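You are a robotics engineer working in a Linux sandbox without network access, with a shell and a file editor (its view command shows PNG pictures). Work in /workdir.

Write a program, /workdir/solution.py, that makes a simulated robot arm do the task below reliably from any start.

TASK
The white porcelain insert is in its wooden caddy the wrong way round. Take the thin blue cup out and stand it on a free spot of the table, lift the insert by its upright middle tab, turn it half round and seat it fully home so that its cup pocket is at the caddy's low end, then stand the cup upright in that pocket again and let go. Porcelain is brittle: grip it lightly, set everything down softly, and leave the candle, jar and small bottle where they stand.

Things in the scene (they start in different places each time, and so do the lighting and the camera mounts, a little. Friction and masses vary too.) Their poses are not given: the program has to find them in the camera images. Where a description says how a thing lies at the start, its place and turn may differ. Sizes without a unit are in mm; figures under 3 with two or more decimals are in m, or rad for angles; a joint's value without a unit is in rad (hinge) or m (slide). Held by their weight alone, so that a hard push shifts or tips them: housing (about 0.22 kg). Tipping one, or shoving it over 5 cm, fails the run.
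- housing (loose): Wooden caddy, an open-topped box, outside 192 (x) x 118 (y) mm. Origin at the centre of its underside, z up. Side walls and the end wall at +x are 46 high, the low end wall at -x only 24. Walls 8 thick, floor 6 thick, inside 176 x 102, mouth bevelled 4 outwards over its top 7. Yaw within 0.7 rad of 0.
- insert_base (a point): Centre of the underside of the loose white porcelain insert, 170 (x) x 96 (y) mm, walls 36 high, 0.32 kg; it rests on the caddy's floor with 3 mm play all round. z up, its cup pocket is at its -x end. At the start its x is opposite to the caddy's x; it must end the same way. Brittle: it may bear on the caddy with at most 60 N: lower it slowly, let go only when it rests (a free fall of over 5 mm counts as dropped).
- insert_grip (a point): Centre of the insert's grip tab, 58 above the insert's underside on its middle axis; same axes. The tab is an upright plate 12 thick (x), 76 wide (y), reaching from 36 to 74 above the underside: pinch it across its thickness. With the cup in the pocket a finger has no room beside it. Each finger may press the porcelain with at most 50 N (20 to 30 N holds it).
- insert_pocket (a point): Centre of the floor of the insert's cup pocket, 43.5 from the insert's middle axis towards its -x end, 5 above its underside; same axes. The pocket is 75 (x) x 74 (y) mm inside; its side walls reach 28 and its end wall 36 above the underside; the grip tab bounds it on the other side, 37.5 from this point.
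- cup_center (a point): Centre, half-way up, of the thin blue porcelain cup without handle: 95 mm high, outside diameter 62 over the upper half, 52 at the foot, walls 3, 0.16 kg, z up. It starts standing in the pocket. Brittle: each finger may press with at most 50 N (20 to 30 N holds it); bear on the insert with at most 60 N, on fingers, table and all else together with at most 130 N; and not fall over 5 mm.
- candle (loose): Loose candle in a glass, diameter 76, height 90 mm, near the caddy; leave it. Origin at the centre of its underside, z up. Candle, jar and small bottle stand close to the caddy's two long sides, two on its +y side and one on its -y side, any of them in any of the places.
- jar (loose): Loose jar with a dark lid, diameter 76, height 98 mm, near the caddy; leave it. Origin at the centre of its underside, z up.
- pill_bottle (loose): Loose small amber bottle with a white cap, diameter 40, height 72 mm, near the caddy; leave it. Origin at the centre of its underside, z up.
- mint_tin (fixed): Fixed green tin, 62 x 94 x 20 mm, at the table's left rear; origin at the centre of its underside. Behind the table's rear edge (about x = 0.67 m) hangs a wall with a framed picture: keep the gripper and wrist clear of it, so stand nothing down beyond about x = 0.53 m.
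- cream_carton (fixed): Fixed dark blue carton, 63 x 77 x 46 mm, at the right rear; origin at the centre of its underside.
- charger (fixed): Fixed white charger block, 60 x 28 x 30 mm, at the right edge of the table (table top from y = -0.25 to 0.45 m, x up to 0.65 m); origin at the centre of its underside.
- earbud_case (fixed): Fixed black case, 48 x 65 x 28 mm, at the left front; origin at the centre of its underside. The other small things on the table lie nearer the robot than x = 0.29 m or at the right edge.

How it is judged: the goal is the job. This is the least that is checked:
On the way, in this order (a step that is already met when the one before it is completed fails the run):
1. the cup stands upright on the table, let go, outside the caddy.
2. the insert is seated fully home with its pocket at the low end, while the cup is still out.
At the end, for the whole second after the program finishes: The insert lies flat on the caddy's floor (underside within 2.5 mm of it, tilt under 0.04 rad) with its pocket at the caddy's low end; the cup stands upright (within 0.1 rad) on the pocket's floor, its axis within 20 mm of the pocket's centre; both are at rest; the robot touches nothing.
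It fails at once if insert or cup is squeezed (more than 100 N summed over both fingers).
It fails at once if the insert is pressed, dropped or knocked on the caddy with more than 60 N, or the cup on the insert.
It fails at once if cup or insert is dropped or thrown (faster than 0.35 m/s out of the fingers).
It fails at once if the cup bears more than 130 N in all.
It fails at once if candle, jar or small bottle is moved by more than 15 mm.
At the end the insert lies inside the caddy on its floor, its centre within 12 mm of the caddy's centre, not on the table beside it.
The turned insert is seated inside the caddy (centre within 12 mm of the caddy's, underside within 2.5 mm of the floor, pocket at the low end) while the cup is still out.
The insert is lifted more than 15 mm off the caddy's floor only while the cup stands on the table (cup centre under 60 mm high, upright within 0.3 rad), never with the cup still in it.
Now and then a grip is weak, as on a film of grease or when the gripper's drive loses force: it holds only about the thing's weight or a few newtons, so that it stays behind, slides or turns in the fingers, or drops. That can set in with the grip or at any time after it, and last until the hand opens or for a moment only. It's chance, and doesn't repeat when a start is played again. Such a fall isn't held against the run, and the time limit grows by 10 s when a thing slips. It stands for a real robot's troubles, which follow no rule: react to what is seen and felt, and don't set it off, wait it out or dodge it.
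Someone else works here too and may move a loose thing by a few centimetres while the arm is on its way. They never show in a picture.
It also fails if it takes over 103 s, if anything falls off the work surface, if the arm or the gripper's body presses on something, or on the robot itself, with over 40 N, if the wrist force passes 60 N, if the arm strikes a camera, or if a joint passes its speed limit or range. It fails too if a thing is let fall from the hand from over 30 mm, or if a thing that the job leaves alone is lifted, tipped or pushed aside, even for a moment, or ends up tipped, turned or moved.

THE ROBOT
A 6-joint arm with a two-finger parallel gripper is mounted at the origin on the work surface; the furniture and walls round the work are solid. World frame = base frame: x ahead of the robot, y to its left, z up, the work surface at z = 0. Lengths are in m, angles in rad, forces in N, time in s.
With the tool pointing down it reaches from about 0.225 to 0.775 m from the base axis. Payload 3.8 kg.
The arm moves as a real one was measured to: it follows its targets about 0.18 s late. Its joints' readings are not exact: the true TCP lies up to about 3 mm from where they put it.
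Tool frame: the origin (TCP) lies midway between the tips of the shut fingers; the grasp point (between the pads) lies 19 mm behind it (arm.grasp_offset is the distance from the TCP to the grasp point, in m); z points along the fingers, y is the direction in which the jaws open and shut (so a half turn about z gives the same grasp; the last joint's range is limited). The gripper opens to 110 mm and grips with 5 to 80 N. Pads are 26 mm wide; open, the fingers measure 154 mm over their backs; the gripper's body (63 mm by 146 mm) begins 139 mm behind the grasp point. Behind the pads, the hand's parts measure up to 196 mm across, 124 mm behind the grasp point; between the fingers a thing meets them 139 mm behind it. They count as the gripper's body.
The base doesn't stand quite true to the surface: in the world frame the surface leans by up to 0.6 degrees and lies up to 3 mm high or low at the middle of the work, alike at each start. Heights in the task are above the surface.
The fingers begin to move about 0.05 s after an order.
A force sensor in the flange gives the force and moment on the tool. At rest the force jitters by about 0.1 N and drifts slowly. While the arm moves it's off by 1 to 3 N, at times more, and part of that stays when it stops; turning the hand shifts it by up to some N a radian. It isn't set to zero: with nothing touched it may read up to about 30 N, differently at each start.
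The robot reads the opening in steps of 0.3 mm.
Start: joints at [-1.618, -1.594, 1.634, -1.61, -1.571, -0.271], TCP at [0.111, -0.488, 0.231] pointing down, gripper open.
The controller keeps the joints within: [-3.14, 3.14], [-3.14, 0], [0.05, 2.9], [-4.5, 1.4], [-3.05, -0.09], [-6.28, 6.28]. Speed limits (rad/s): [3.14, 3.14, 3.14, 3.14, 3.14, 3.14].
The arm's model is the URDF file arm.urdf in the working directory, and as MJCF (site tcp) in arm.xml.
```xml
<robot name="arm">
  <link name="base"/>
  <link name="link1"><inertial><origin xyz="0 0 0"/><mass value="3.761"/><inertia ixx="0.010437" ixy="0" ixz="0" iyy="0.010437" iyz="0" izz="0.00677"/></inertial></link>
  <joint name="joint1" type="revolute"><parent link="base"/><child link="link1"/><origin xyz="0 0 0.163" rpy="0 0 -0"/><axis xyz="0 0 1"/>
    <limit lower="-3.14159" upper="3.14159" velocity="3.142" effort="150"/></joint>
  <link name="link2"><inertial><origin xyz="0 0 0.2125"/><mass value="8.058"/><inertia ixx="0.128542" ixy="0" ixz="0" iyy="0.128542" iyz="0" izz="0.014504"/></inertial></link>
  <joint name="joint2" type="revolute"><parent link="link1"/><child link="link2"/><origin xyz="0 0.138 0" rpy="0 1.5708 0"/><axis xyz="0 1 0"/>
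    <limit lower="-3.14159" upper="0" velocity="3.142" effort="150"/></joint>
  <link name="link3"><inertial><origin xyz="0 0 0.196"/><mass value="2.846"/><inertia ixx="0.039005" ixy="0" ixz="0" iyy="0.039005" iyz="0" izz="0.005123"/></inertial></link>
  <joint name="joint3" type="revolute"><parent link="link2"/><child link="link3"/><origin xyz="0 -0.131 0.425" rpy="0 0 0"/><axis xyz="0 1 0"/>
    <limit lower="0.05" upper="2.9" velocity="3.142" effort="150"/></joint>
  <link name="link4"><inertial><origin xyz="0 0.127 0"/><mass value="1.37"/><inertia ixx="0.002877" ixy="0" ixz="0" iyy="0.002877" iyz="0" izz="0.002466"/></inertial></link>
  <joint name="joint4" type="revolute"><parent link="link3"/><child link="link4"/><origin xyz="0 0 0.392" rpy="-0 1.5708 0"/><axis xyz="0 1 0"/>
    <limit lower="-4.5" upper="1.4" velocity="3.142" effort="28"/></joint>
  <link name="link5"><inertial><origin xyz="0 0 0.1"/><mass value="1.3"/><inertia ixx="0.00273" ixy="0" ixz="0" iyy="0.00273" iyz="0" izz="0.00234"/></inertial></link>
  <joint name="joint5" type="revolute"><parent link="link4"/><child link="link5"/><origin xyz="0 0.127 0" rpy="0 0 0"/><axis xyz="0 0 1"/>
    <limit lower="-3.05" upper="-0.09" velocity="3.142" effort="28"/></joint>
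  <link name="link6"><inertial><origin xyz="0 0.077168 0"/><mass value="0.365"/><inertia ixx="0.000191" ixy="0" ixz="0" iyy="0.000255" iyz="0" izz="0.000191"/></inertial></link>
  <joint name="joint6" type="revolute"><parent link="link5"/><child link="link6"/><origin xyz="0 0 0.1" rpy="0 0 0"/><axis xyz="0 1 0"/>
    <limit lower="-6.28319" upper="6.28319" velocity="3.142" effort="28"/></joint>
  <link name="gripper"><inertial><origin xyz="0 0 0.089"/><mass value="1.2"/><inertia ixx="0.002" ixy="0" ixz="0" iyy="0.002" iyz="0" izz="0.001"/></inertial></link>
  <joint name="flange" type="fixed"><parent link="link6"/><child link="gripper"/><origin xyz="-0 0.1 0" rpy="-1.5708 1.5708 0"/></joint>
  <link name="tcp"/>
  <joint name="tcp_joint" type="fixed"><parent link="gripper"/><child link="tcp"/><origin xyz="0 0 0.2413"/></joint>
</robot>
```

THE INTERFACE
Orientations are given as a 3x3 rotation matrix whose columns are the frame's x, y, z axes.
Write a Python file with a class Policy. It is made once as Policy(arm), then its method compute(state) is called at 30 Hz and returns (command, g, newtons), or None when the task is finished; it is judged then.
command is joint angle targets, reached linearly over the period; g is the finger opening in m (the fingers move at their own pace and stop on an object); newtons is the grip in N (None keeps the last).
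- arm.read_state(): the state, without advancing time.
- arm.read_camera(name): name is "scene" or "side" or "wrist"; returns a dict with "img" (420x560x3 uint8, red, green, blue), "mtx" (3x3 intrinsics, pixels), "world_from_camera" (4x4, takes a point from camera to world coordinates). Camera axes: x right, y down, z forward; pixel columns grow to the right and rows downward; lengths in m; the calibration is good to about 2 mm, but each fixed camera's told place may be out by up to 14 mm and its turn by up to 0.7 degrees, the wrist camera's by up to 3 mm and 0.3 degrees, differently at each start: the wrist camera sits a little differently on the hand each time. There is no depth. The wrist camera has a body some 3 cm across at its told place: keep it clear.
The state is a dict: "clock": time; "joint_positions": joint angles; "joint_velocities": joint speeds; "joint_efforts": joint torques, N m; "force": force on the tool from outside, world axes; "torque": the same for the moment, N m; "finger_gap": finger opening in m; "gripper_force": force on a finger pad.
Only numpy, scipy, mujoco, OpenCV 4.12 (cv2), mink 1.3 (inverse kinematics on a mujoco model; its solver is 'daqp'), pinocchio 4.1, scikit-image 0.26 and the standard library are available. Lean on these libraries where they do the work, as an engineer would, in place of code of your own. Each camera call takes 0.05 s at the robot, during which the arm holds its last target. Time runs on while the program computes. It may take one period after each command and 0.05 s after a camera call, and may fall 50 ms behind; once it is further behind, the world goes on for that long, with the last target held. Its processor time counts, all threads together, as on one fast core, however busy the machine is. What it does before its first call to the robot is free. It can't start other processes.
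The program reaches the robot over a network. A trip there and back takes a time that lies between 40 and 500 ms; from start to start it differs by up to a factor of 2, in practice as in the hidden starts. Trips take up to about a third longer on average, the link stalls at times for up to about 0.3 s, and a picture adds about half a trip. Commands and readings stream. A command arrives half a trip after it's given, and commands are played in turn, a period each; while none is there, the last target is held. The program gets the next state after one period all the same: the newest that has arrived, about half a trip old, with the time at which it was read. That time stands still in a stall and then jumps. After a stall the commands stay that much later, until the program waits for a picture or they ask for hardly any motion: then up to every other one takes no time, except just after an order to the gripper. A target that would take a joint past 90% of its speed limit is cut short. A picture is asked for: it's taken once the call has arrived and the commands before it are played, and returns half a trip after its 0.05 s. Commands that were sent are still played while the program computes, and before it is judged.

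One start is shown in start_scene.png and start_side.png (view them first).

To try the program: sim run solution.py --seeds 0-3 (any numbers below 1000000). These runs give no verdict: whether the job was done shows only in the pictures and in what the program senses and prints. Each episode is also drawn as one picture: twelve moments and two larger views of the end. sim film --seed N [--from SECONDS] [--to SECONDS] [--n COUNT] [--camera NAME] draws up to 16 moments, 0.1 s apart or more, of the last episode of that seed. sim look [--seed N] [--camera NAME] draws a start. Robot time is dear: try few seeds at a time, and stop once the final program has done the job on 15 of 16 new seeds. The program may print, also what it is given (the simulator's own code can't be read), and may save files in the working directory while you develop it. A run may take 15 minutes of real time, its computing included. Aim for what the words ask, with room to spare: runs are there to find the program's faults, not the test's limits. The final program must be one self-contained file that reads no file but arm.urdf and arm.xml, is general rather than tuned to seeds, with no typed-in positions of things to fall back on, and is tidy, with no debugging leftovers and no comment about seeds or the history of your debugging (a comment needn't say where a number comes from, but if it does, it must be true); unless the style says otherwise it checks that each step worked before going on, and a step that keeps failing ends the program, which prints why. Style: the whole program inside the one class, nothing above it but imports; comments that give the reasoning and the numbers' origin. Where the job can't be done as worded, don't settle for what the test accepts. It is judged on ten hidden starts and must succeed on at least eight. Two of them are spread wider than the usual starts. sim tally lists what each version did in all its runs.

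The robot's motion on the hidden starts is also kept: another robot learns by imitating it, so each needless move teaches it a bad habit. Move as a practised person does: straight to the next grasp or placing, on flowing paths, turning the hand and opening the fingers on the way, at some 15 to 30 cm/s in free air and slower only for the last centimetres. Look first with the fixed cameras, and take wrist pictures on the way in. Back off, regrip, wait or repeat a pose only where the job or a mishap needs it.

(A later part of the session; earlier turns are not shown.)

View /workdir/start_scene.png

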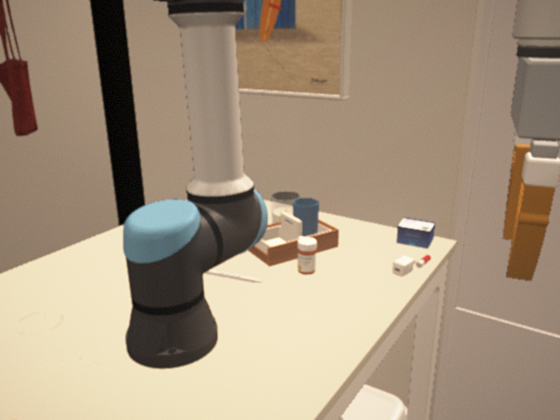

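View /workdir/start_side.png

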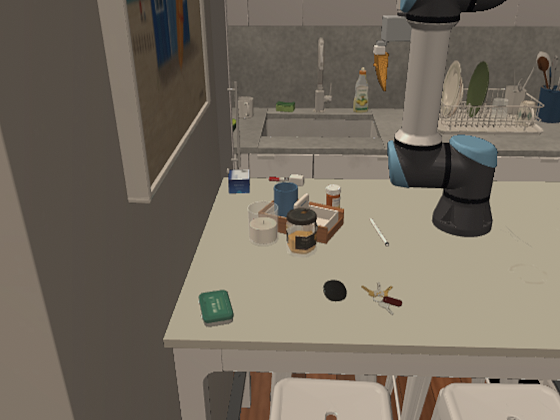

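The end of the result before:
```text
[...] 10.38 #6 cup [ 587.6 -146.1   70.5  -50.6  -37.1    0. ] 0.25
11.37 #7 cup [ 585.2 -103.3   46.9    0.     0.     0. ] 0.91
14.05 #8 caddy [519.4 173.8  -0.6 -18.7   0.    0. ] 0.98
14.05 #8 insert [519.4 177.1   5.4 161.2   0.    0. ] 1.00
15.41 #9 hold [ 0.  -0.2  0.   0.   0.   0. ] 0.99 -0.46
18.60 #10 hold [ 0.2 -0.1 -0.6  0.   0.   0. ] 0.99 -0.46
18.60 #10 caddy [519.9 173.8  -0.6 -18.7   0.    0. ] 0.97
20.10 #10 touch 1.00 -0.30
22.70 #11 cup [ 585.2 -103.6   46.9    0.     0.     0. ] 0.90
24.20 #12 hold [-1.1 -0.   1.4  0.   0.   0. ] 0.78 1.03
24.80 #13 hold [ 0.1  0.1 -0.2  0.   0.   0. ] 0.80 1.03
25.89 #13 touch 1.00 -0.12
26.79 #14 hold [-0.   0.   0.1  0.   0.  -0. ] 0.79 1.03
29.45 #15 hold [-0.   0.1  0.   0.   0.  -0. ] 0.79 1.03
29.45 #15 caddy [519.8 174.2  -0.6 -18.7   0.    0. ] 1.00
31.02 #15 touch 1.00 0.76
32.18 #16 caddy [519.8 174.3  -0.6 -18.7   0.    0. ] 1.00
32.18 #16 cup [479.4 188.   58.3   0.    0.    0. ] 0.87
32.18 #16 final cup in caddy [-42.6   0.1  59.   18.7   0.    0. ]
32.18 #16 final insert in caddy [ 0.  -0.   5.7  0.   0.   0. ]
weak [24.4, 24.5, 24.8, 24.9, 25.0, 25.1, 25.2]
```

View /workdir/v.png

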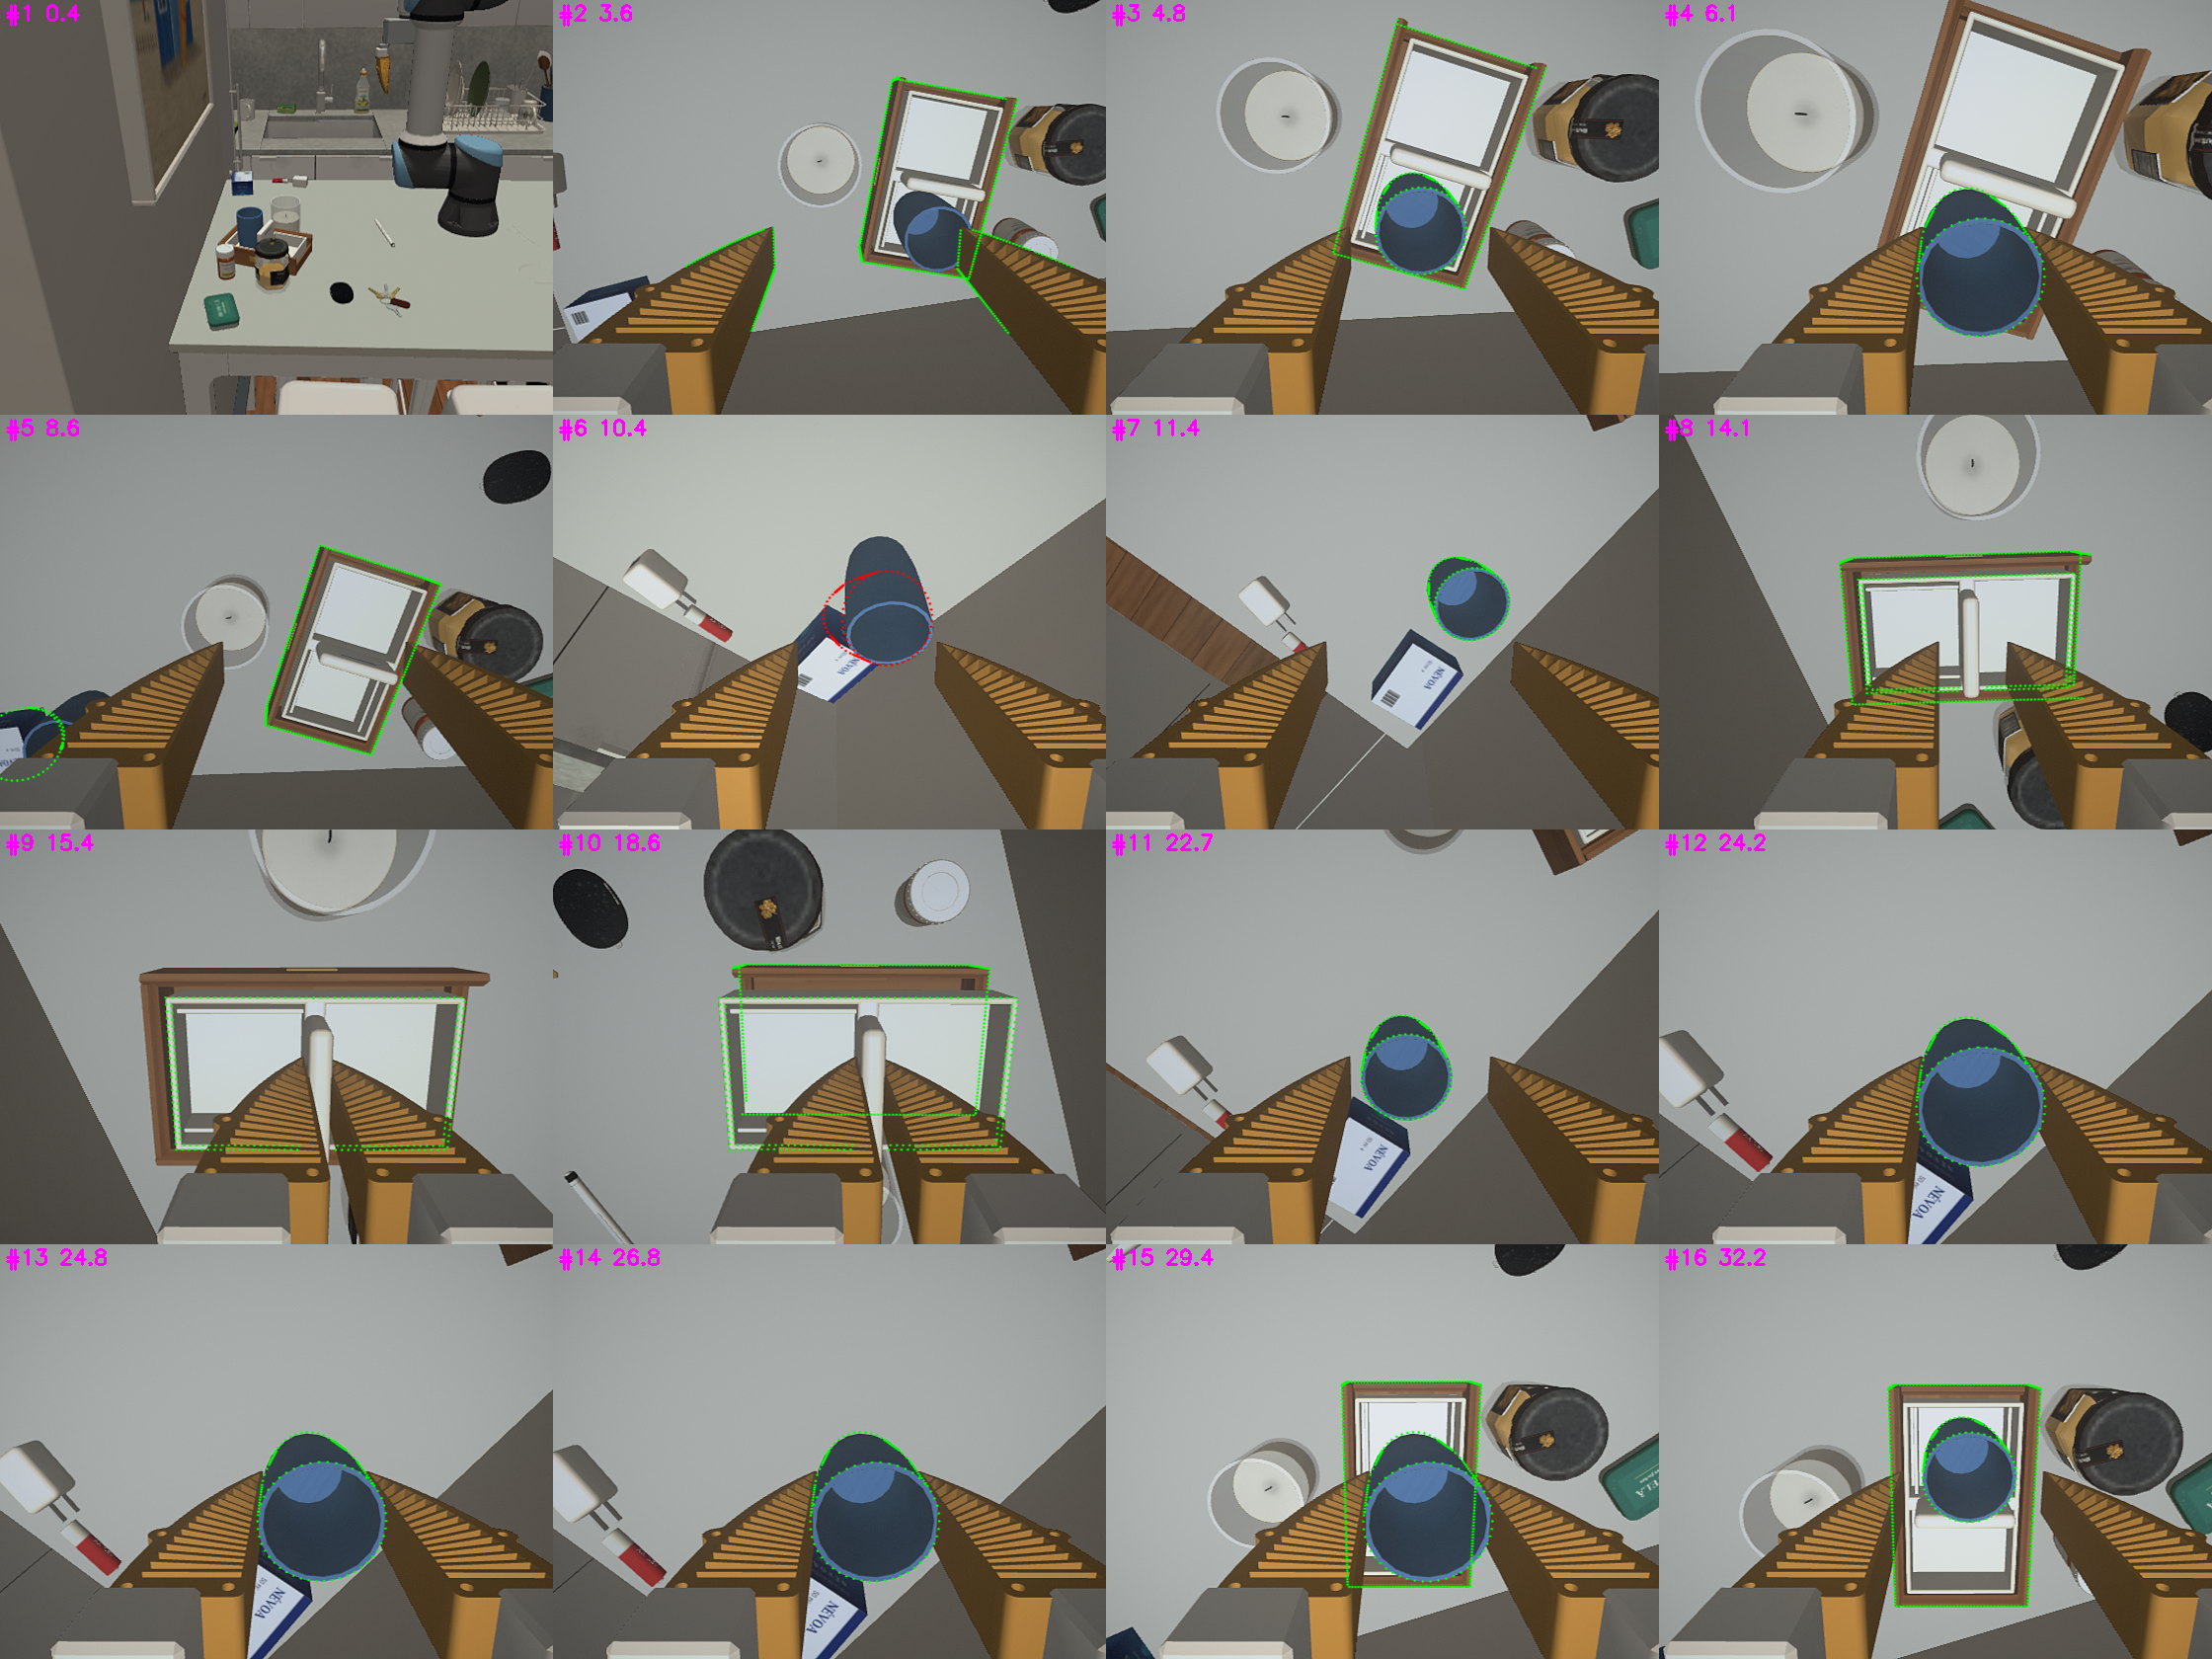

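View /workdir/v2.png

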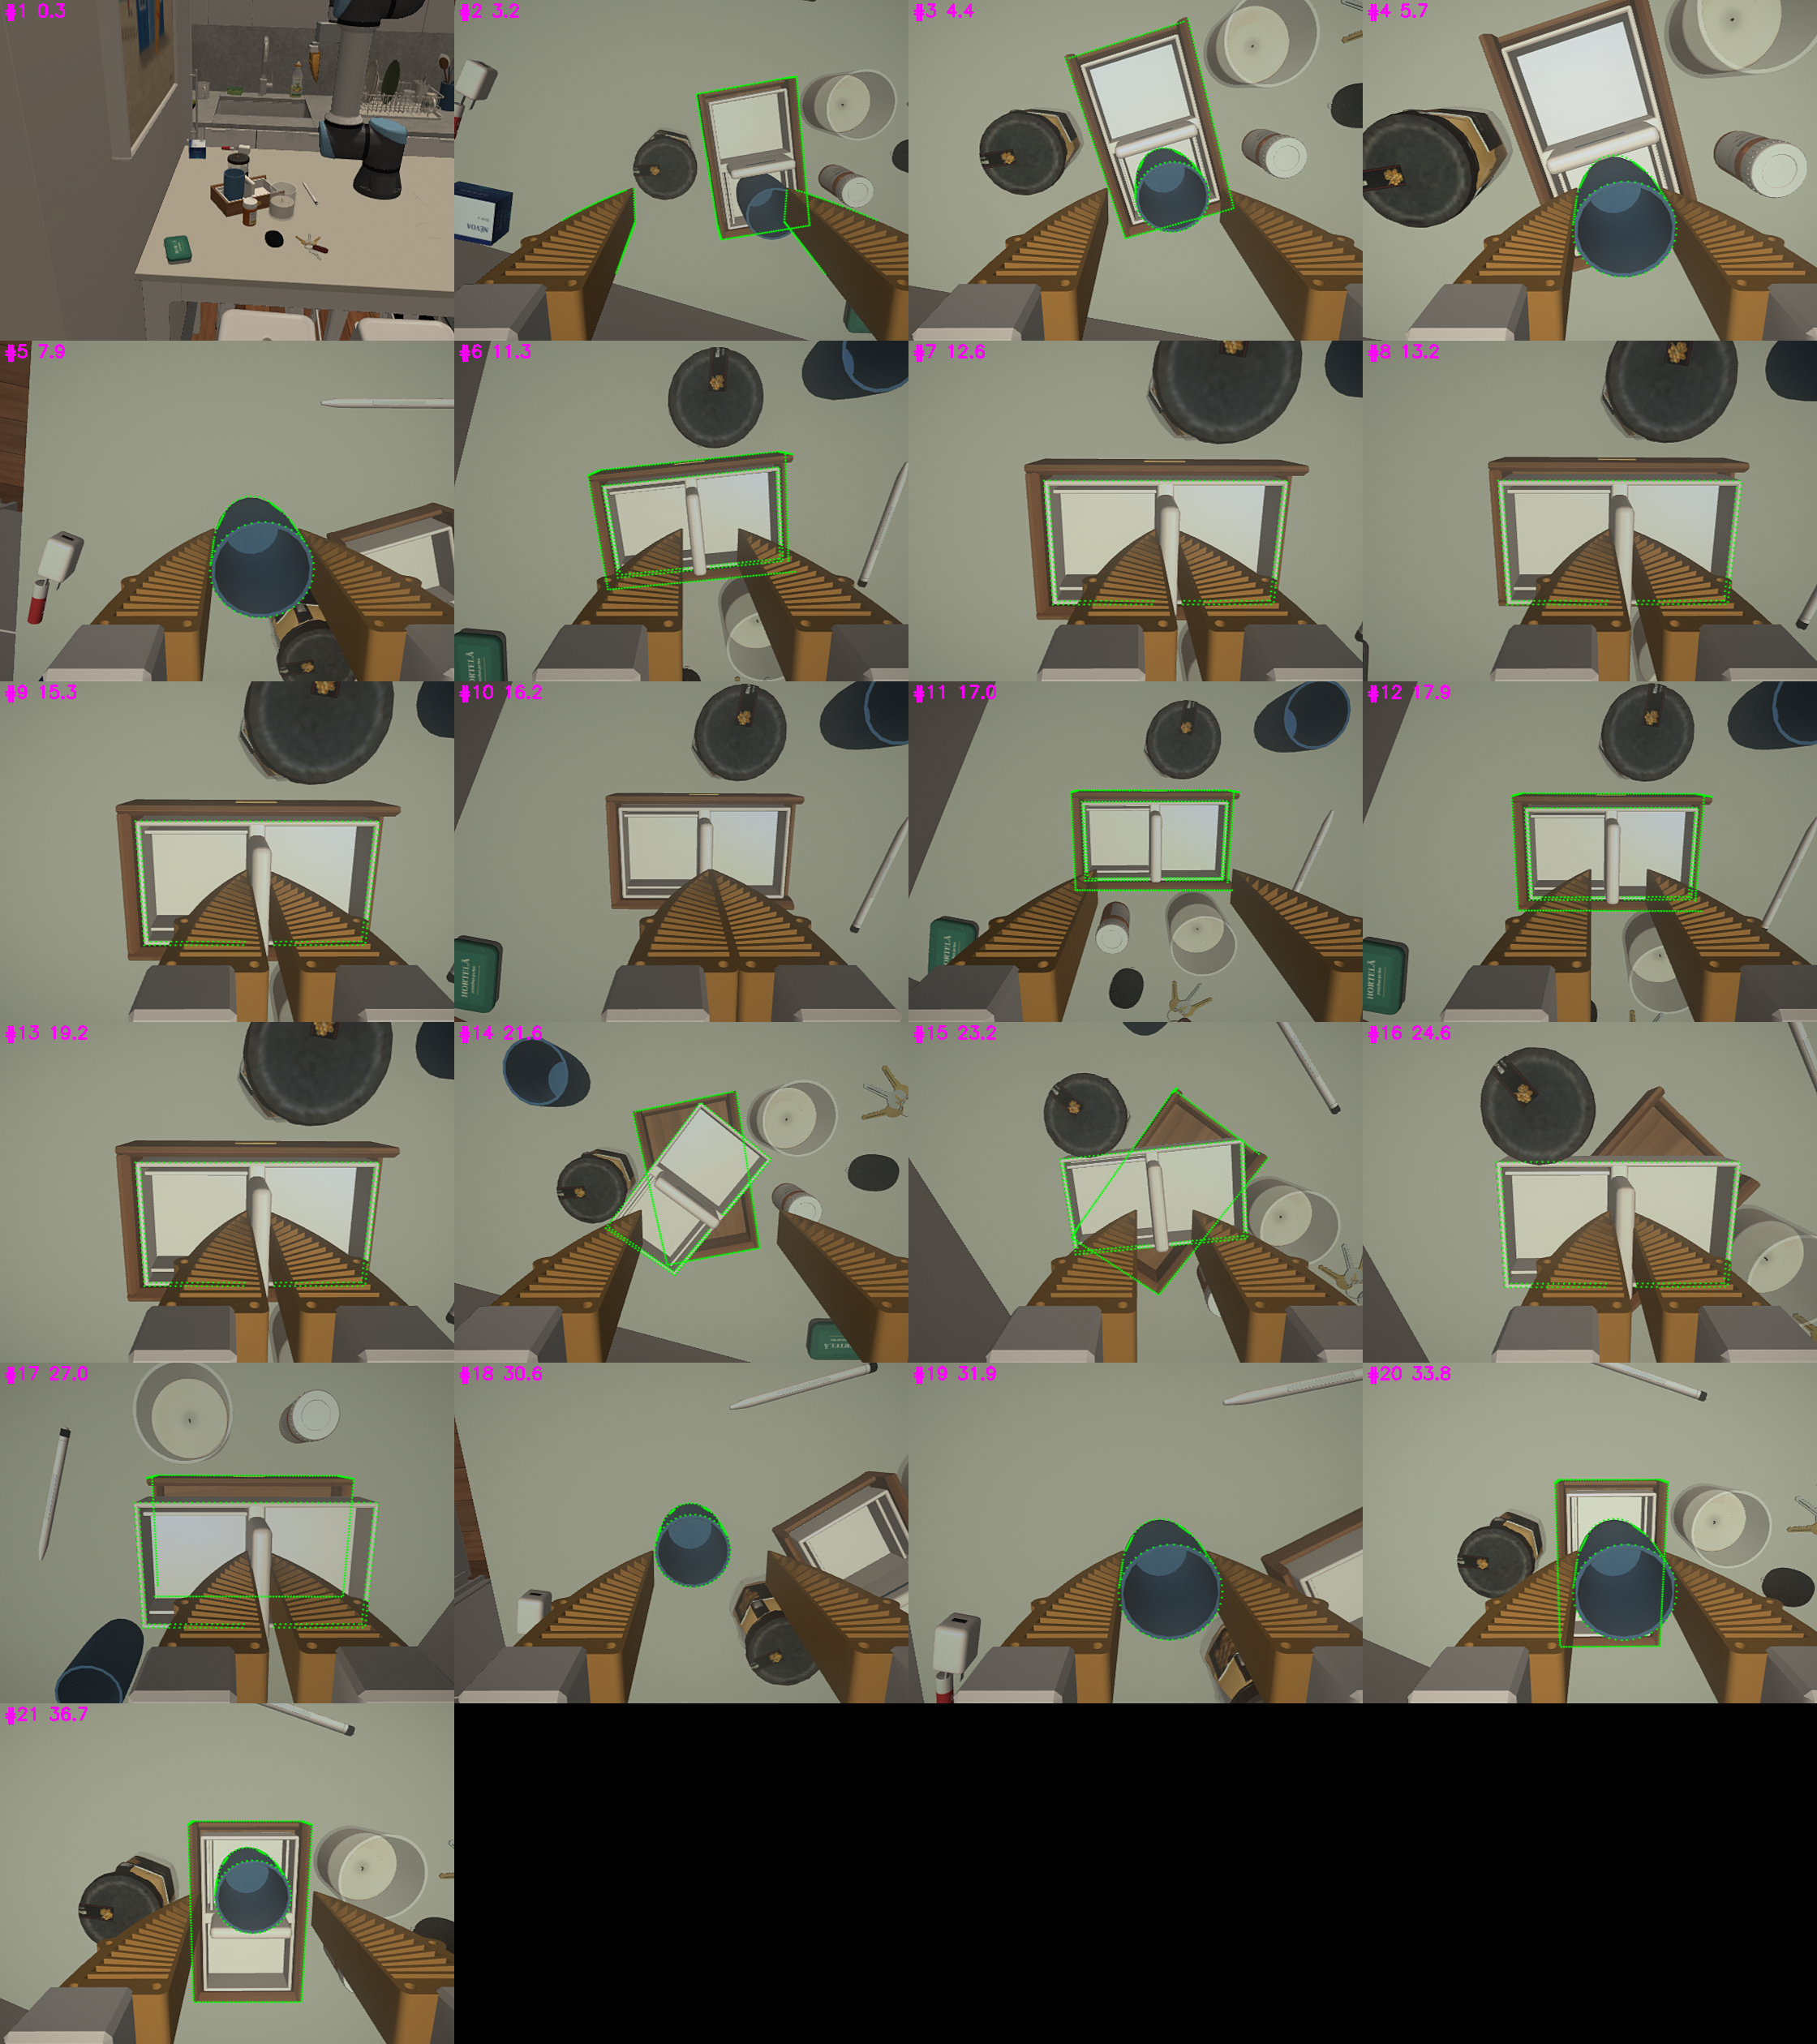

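```bash
cd /workdir; mv data/r_* old/; python - <<'E'
s=open('solution.py').read()
a=s.index("    def look_for("); b=s.index("        raise self.Failure(f\"the {thing.name} was lost")
s=s[:a]+'''    def look_for(self, thing):
        """After a mishap, find a thing in any pose: from above where it was last, then from high over the middle of
        the table, and at last tilted towards the table's rear, which the fingers hide otherwise."""
        self.held = None
        yaw = self.yaw_of(self.caddy)
        yaw += np.clip(self.pose[3] - yaw, -np.pi / 2, np.pi / 2)
        for pose in ((np.clip(thing.T[0, 3], 0.3, 0.55), thing.T[1, 3], 0.2, yaw, 0, 0), (0.5, 0.1, 0.33, 0, 0, 0),
                     (0.5, 0.1, 0.33, 0, -0.3, 0)):
            yield from self.reach(np.array(pose), 0.11)
            if thing.find(self.look(), anyhow=True):
                return
'''+s[b:]
s=s.replace('''            return self.fit(view, T, self.cup_outline, view.blue, slack, (8, 4, 2) if slack[4] == 0 else (10, 6, 4, 2))
''','''            # With nothing known of its pose, a mere glimpse of blue may just as well be the carton.
            return self.fit(view, T, self.cup_outline, view.blue, slack, (8, 4, 2) if slack is standing else (10, 6, 4, 2),
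                            0.9 if anyhow else 0.35)
''')
s=s.replace("slack, reaches=(8, 4, 2)):","slack, reaches=(8, 4, 2), shown=0.35):").replace("len(visible) / 3)","shown * len(visible))")
s=s.replace('''        the share of the unhidden outline that lies on an edge.
''','''        the share of the unhidden outline that lies on an edge, lowered if less than the share shown is unhidden.
''')
open('solution.py','w').write(s)
E
cat > mktip.py <<'E'
import sys,subprocess
out,yaw,pitch,wall=sys.argv[1:5]
subprocess.run(['python','mkdev.py',out])
open(out,'a').write('''
Dev=Policy
class Policy(Dev):
    WALL=%s
    def cup_to_table(self):
        if hasattr(self,'tipped'):
            yield from Dev.cup_to_table(self); return
        self.tipped=1
        yield from self.pick(self.cup)
        spot=self.free_spot(); yaw=%s
        yield from self.carry(self.frame(0.36,spot[1]-.02,.06,yaw,%s),yaw,.18,0.0,.05)
        yield from self.wait(.4)
        c=self.tool()@self.cup.in_hand
        yield from self.release(self.cup); yield from self.wait(.5); self.cup.T=c
        raise self.Mishap(self.cup,'tipped on purpose')
'''%(wall,yaw,pitch))
E
python mktip.py injA.py 1.2 -0.8 0.65; python mktip.py injB.py -0.3 0.7 0.55; sim run injA.py --seeds 13;  sim run injB.py --seeds 14; python rep.py 1; cp v.png v2.png; python rep.py 0
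```

View /workdir/v.png

View /workdir/v2.png

```text
seed 13: ran (36.73 s, 0.69 s of it while the program computed)
  peaks (forces smoothed over 0.04 s; joint_speed as a share of its limit): {'wrist_N': 15.93, 'joint_speed': 0.88}
  printed:
    9.6 s: the cup tipped on purpose
    data/r_1799215457646.pkl
seed 13 drawn, picture: /workdir/pics/film_21_13.png
1 run
seed 14: ran (41.41 s, 0.74 s of it while the program computed)
  peaks (forces smoothed over 0.04 s; joint_speed as a share of its limit): {'wrist_N': 12.92, 'joint_speed': 0.89}
  printed:
    9.1 s: the cup tipped on purpose
    data/r_1799215510600.pkl
seed 14 drawn, picture: /workdir/pics/film_22_14.png
1 run
data/r_1799215510600.pkl
0.00 #1 side [440.  130.    0.   34.4   0.    0. ]
3.21 #2 mount [-0.8 -2.2 -0.5  0.   0.   0. ] 0.98
3.21 #2 caddy [424.5 127.3   0.8  29.2   0.    0. ] 0.92
4.38 #3 caddy [425.  128.1   0.8  29.2   0.    0. ] 0.88
4.38 #3 cup [464.8 150.2  59.3   0.    0.    0. ] 0.80
5.72 #4 hold [-0.4 -0.   0.   0.   0.   0. ] 0.75 0.43
5.72 #4 spot [360. -60.] 80.91
10.34 #5 cup [418.8 -91.6  31.9  -0.   89.   12.4] 0.97
11.53 #6 cup [418.8 -91.6  32.4 -12.4  89.1  -0. ] 0.93
13.02 #7 hold [ 0.8  0.1 -0.2 -0.   0.   0. ] 0.77 0.43
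13.02 #7 spot [330. -45.] 80.98
15.24 #8 hold [ 0.3  0.   0.  -0.   0.   0. ] 0.77 0.43
16.57 #8 touch 1.00 0.84
18.13 #9 cup [328.8 -45.4  31.6 -90.   88.5   0.2] 0.92
19.72 #10 hold [ 0.1  0.1 -0.7 -0.   0.  -0. ] 0.77 0.43
19.72 #10 spot [355. -50.] 81.97
22.85 #11 hold [ 0.1  0.  -0.2 -0.   0.  -0. ] 0.79 0.43
24.32 #11 touch 1.00 0.36
26.21 #12 caddy [425.4 127.8   0.8  29.2   0.    0. ] 0.98
26.21 #12 insert [ 425.4  128.2    6.8 -150.5    0.     0. ] 1.00
27.53 #13 hold [ 0.4 -0.3  0.  -0.   0.   0. ] 1.00 -1.00
30.57 #14 hold [-0.3 -0.1 -0.7 -0.   0.   0. ] 0.99 -1.00
30.57 #14 caddy [425.4 128.2   0.8  29.2   0.    0. ] 0.97
32.03 #14 touch 1.00 -0.28
34.02 #15 cup [356.2 -50.7  48.6   0.    0.    0. ] 0.87
35.38 #16 hold [-0.1  0.2  0.7  0.   0.   0. ] 0.83 0.43
37.27 #17 hold [ 0. -0.  0.  0.  0.  0.] 0.82 0.43
37.27 #17 caddy [425.1 128.    0.8  29.1   0.    0. ] 1.00
38.88 #17 touch 1.00 0.61
39.97 #18 caddy [425.2 128.1   0.8  29.1   0.    0. ] 0.99
39.97 #18 cup [387.7 106.6  59.6   0.    0.    0. ] 0.72
39.97 #18 final cup in caddy [-43.2  -0.5  58.8 -29.1   0.    0. ]
39.97 #18 final insert in caddy [ 0.   0.   5.7 -0.   0.   0. ]
weak [8.6, 39.0]
data/r_1799215457646.pkl
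0.00 #1 side [510.  160.    0.  -22.9   0.    0. ]
3.59 #2 mount [-1.3 -1.5  0.8 -0.  -0.1 -0.1] 0.93
3.59 #2 caddy [518.8 173.5  -0.6 -18.7   0.    0. ] 0.98
4.78 #3 caddy [519.  173.5  -0.6 -18.8   0.    0. ] 0.97
4.78 #3 cup [556.4 156.8  57.9   0.    0.    0. ] 0.83
6.15 #4 hold [-0.6  0.1  0.   0.   0.   0. ] 0.76 1.18
6.15 #4 spot [350.  85.] 80.98
10.87 #5 cup [ 339.5   14.9   33.4 -112.5   89.1   -4.1] 0.99
12.26 #6 cup [ 337.9   16.9   29.6   71.6   89.9 -179.8] 0.84
14.09 #7 hold [-0.3  0.6 -3.2  0.   0.   0. ] 0.75 1.18
14.09 #7 spot [345. 230.] 79.91
16.68 #8 hold [ 1.6 -0.5  1.8  0.   1.7 -0. ] 0.80 1.18
18.49 #8 touch 1.00 -0.49
20.66 #9 caddy [519.2 173.3  -0.6 -18.8   0.    0. ] 0.97
20.66 #9 insert [518.7 174.8   5.4 160.7   0.    0. ] 1.00
22.28 #10 hold [-0.  -0.2  0.   0.   0.   0. ] 0.99 -0.22
25.50 #11 hold [ 0.2 -0.1 -0.6  0.   0.   0. ] 0.99 -0.22
25.50 #11 caddy [519.7 173.5  -0.6 -18.8   0.    0. ] 0.97
27.07 #11 touch 1.00 -0.38
29.40 #12 cup [345.6 230.1  46.4   0.    0.    0. ] 0.98
30.74 #13 hold [-0.8 -0.2  1.1  0.   0.   0. ] 0.84 1.18
32.60 #14 hold [ 0.1  0.1 -0.1  0.   0.   0. ] 0.81 1.18
32.60 #14 caddy [519.7 173.9  -0.6 -18.8   0.    0. ] 1.00
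34.12 #14 touch 1.00 0.90
35.30 #15 caddy [519.6 174.   -0.6 -18.8   0.    0. ] 1.00
35.30 #15 cup [479.5 187.8  58.4   0.    0.    0. ] 0.80
35.30 #15 final cup in caddy [-42.4   0.1  59.   18.8   0.    0. ]
35.30 #15 final insert in caddy [-0.   0.   5.6  0.   0.   0. ]
weak [18.8]
```

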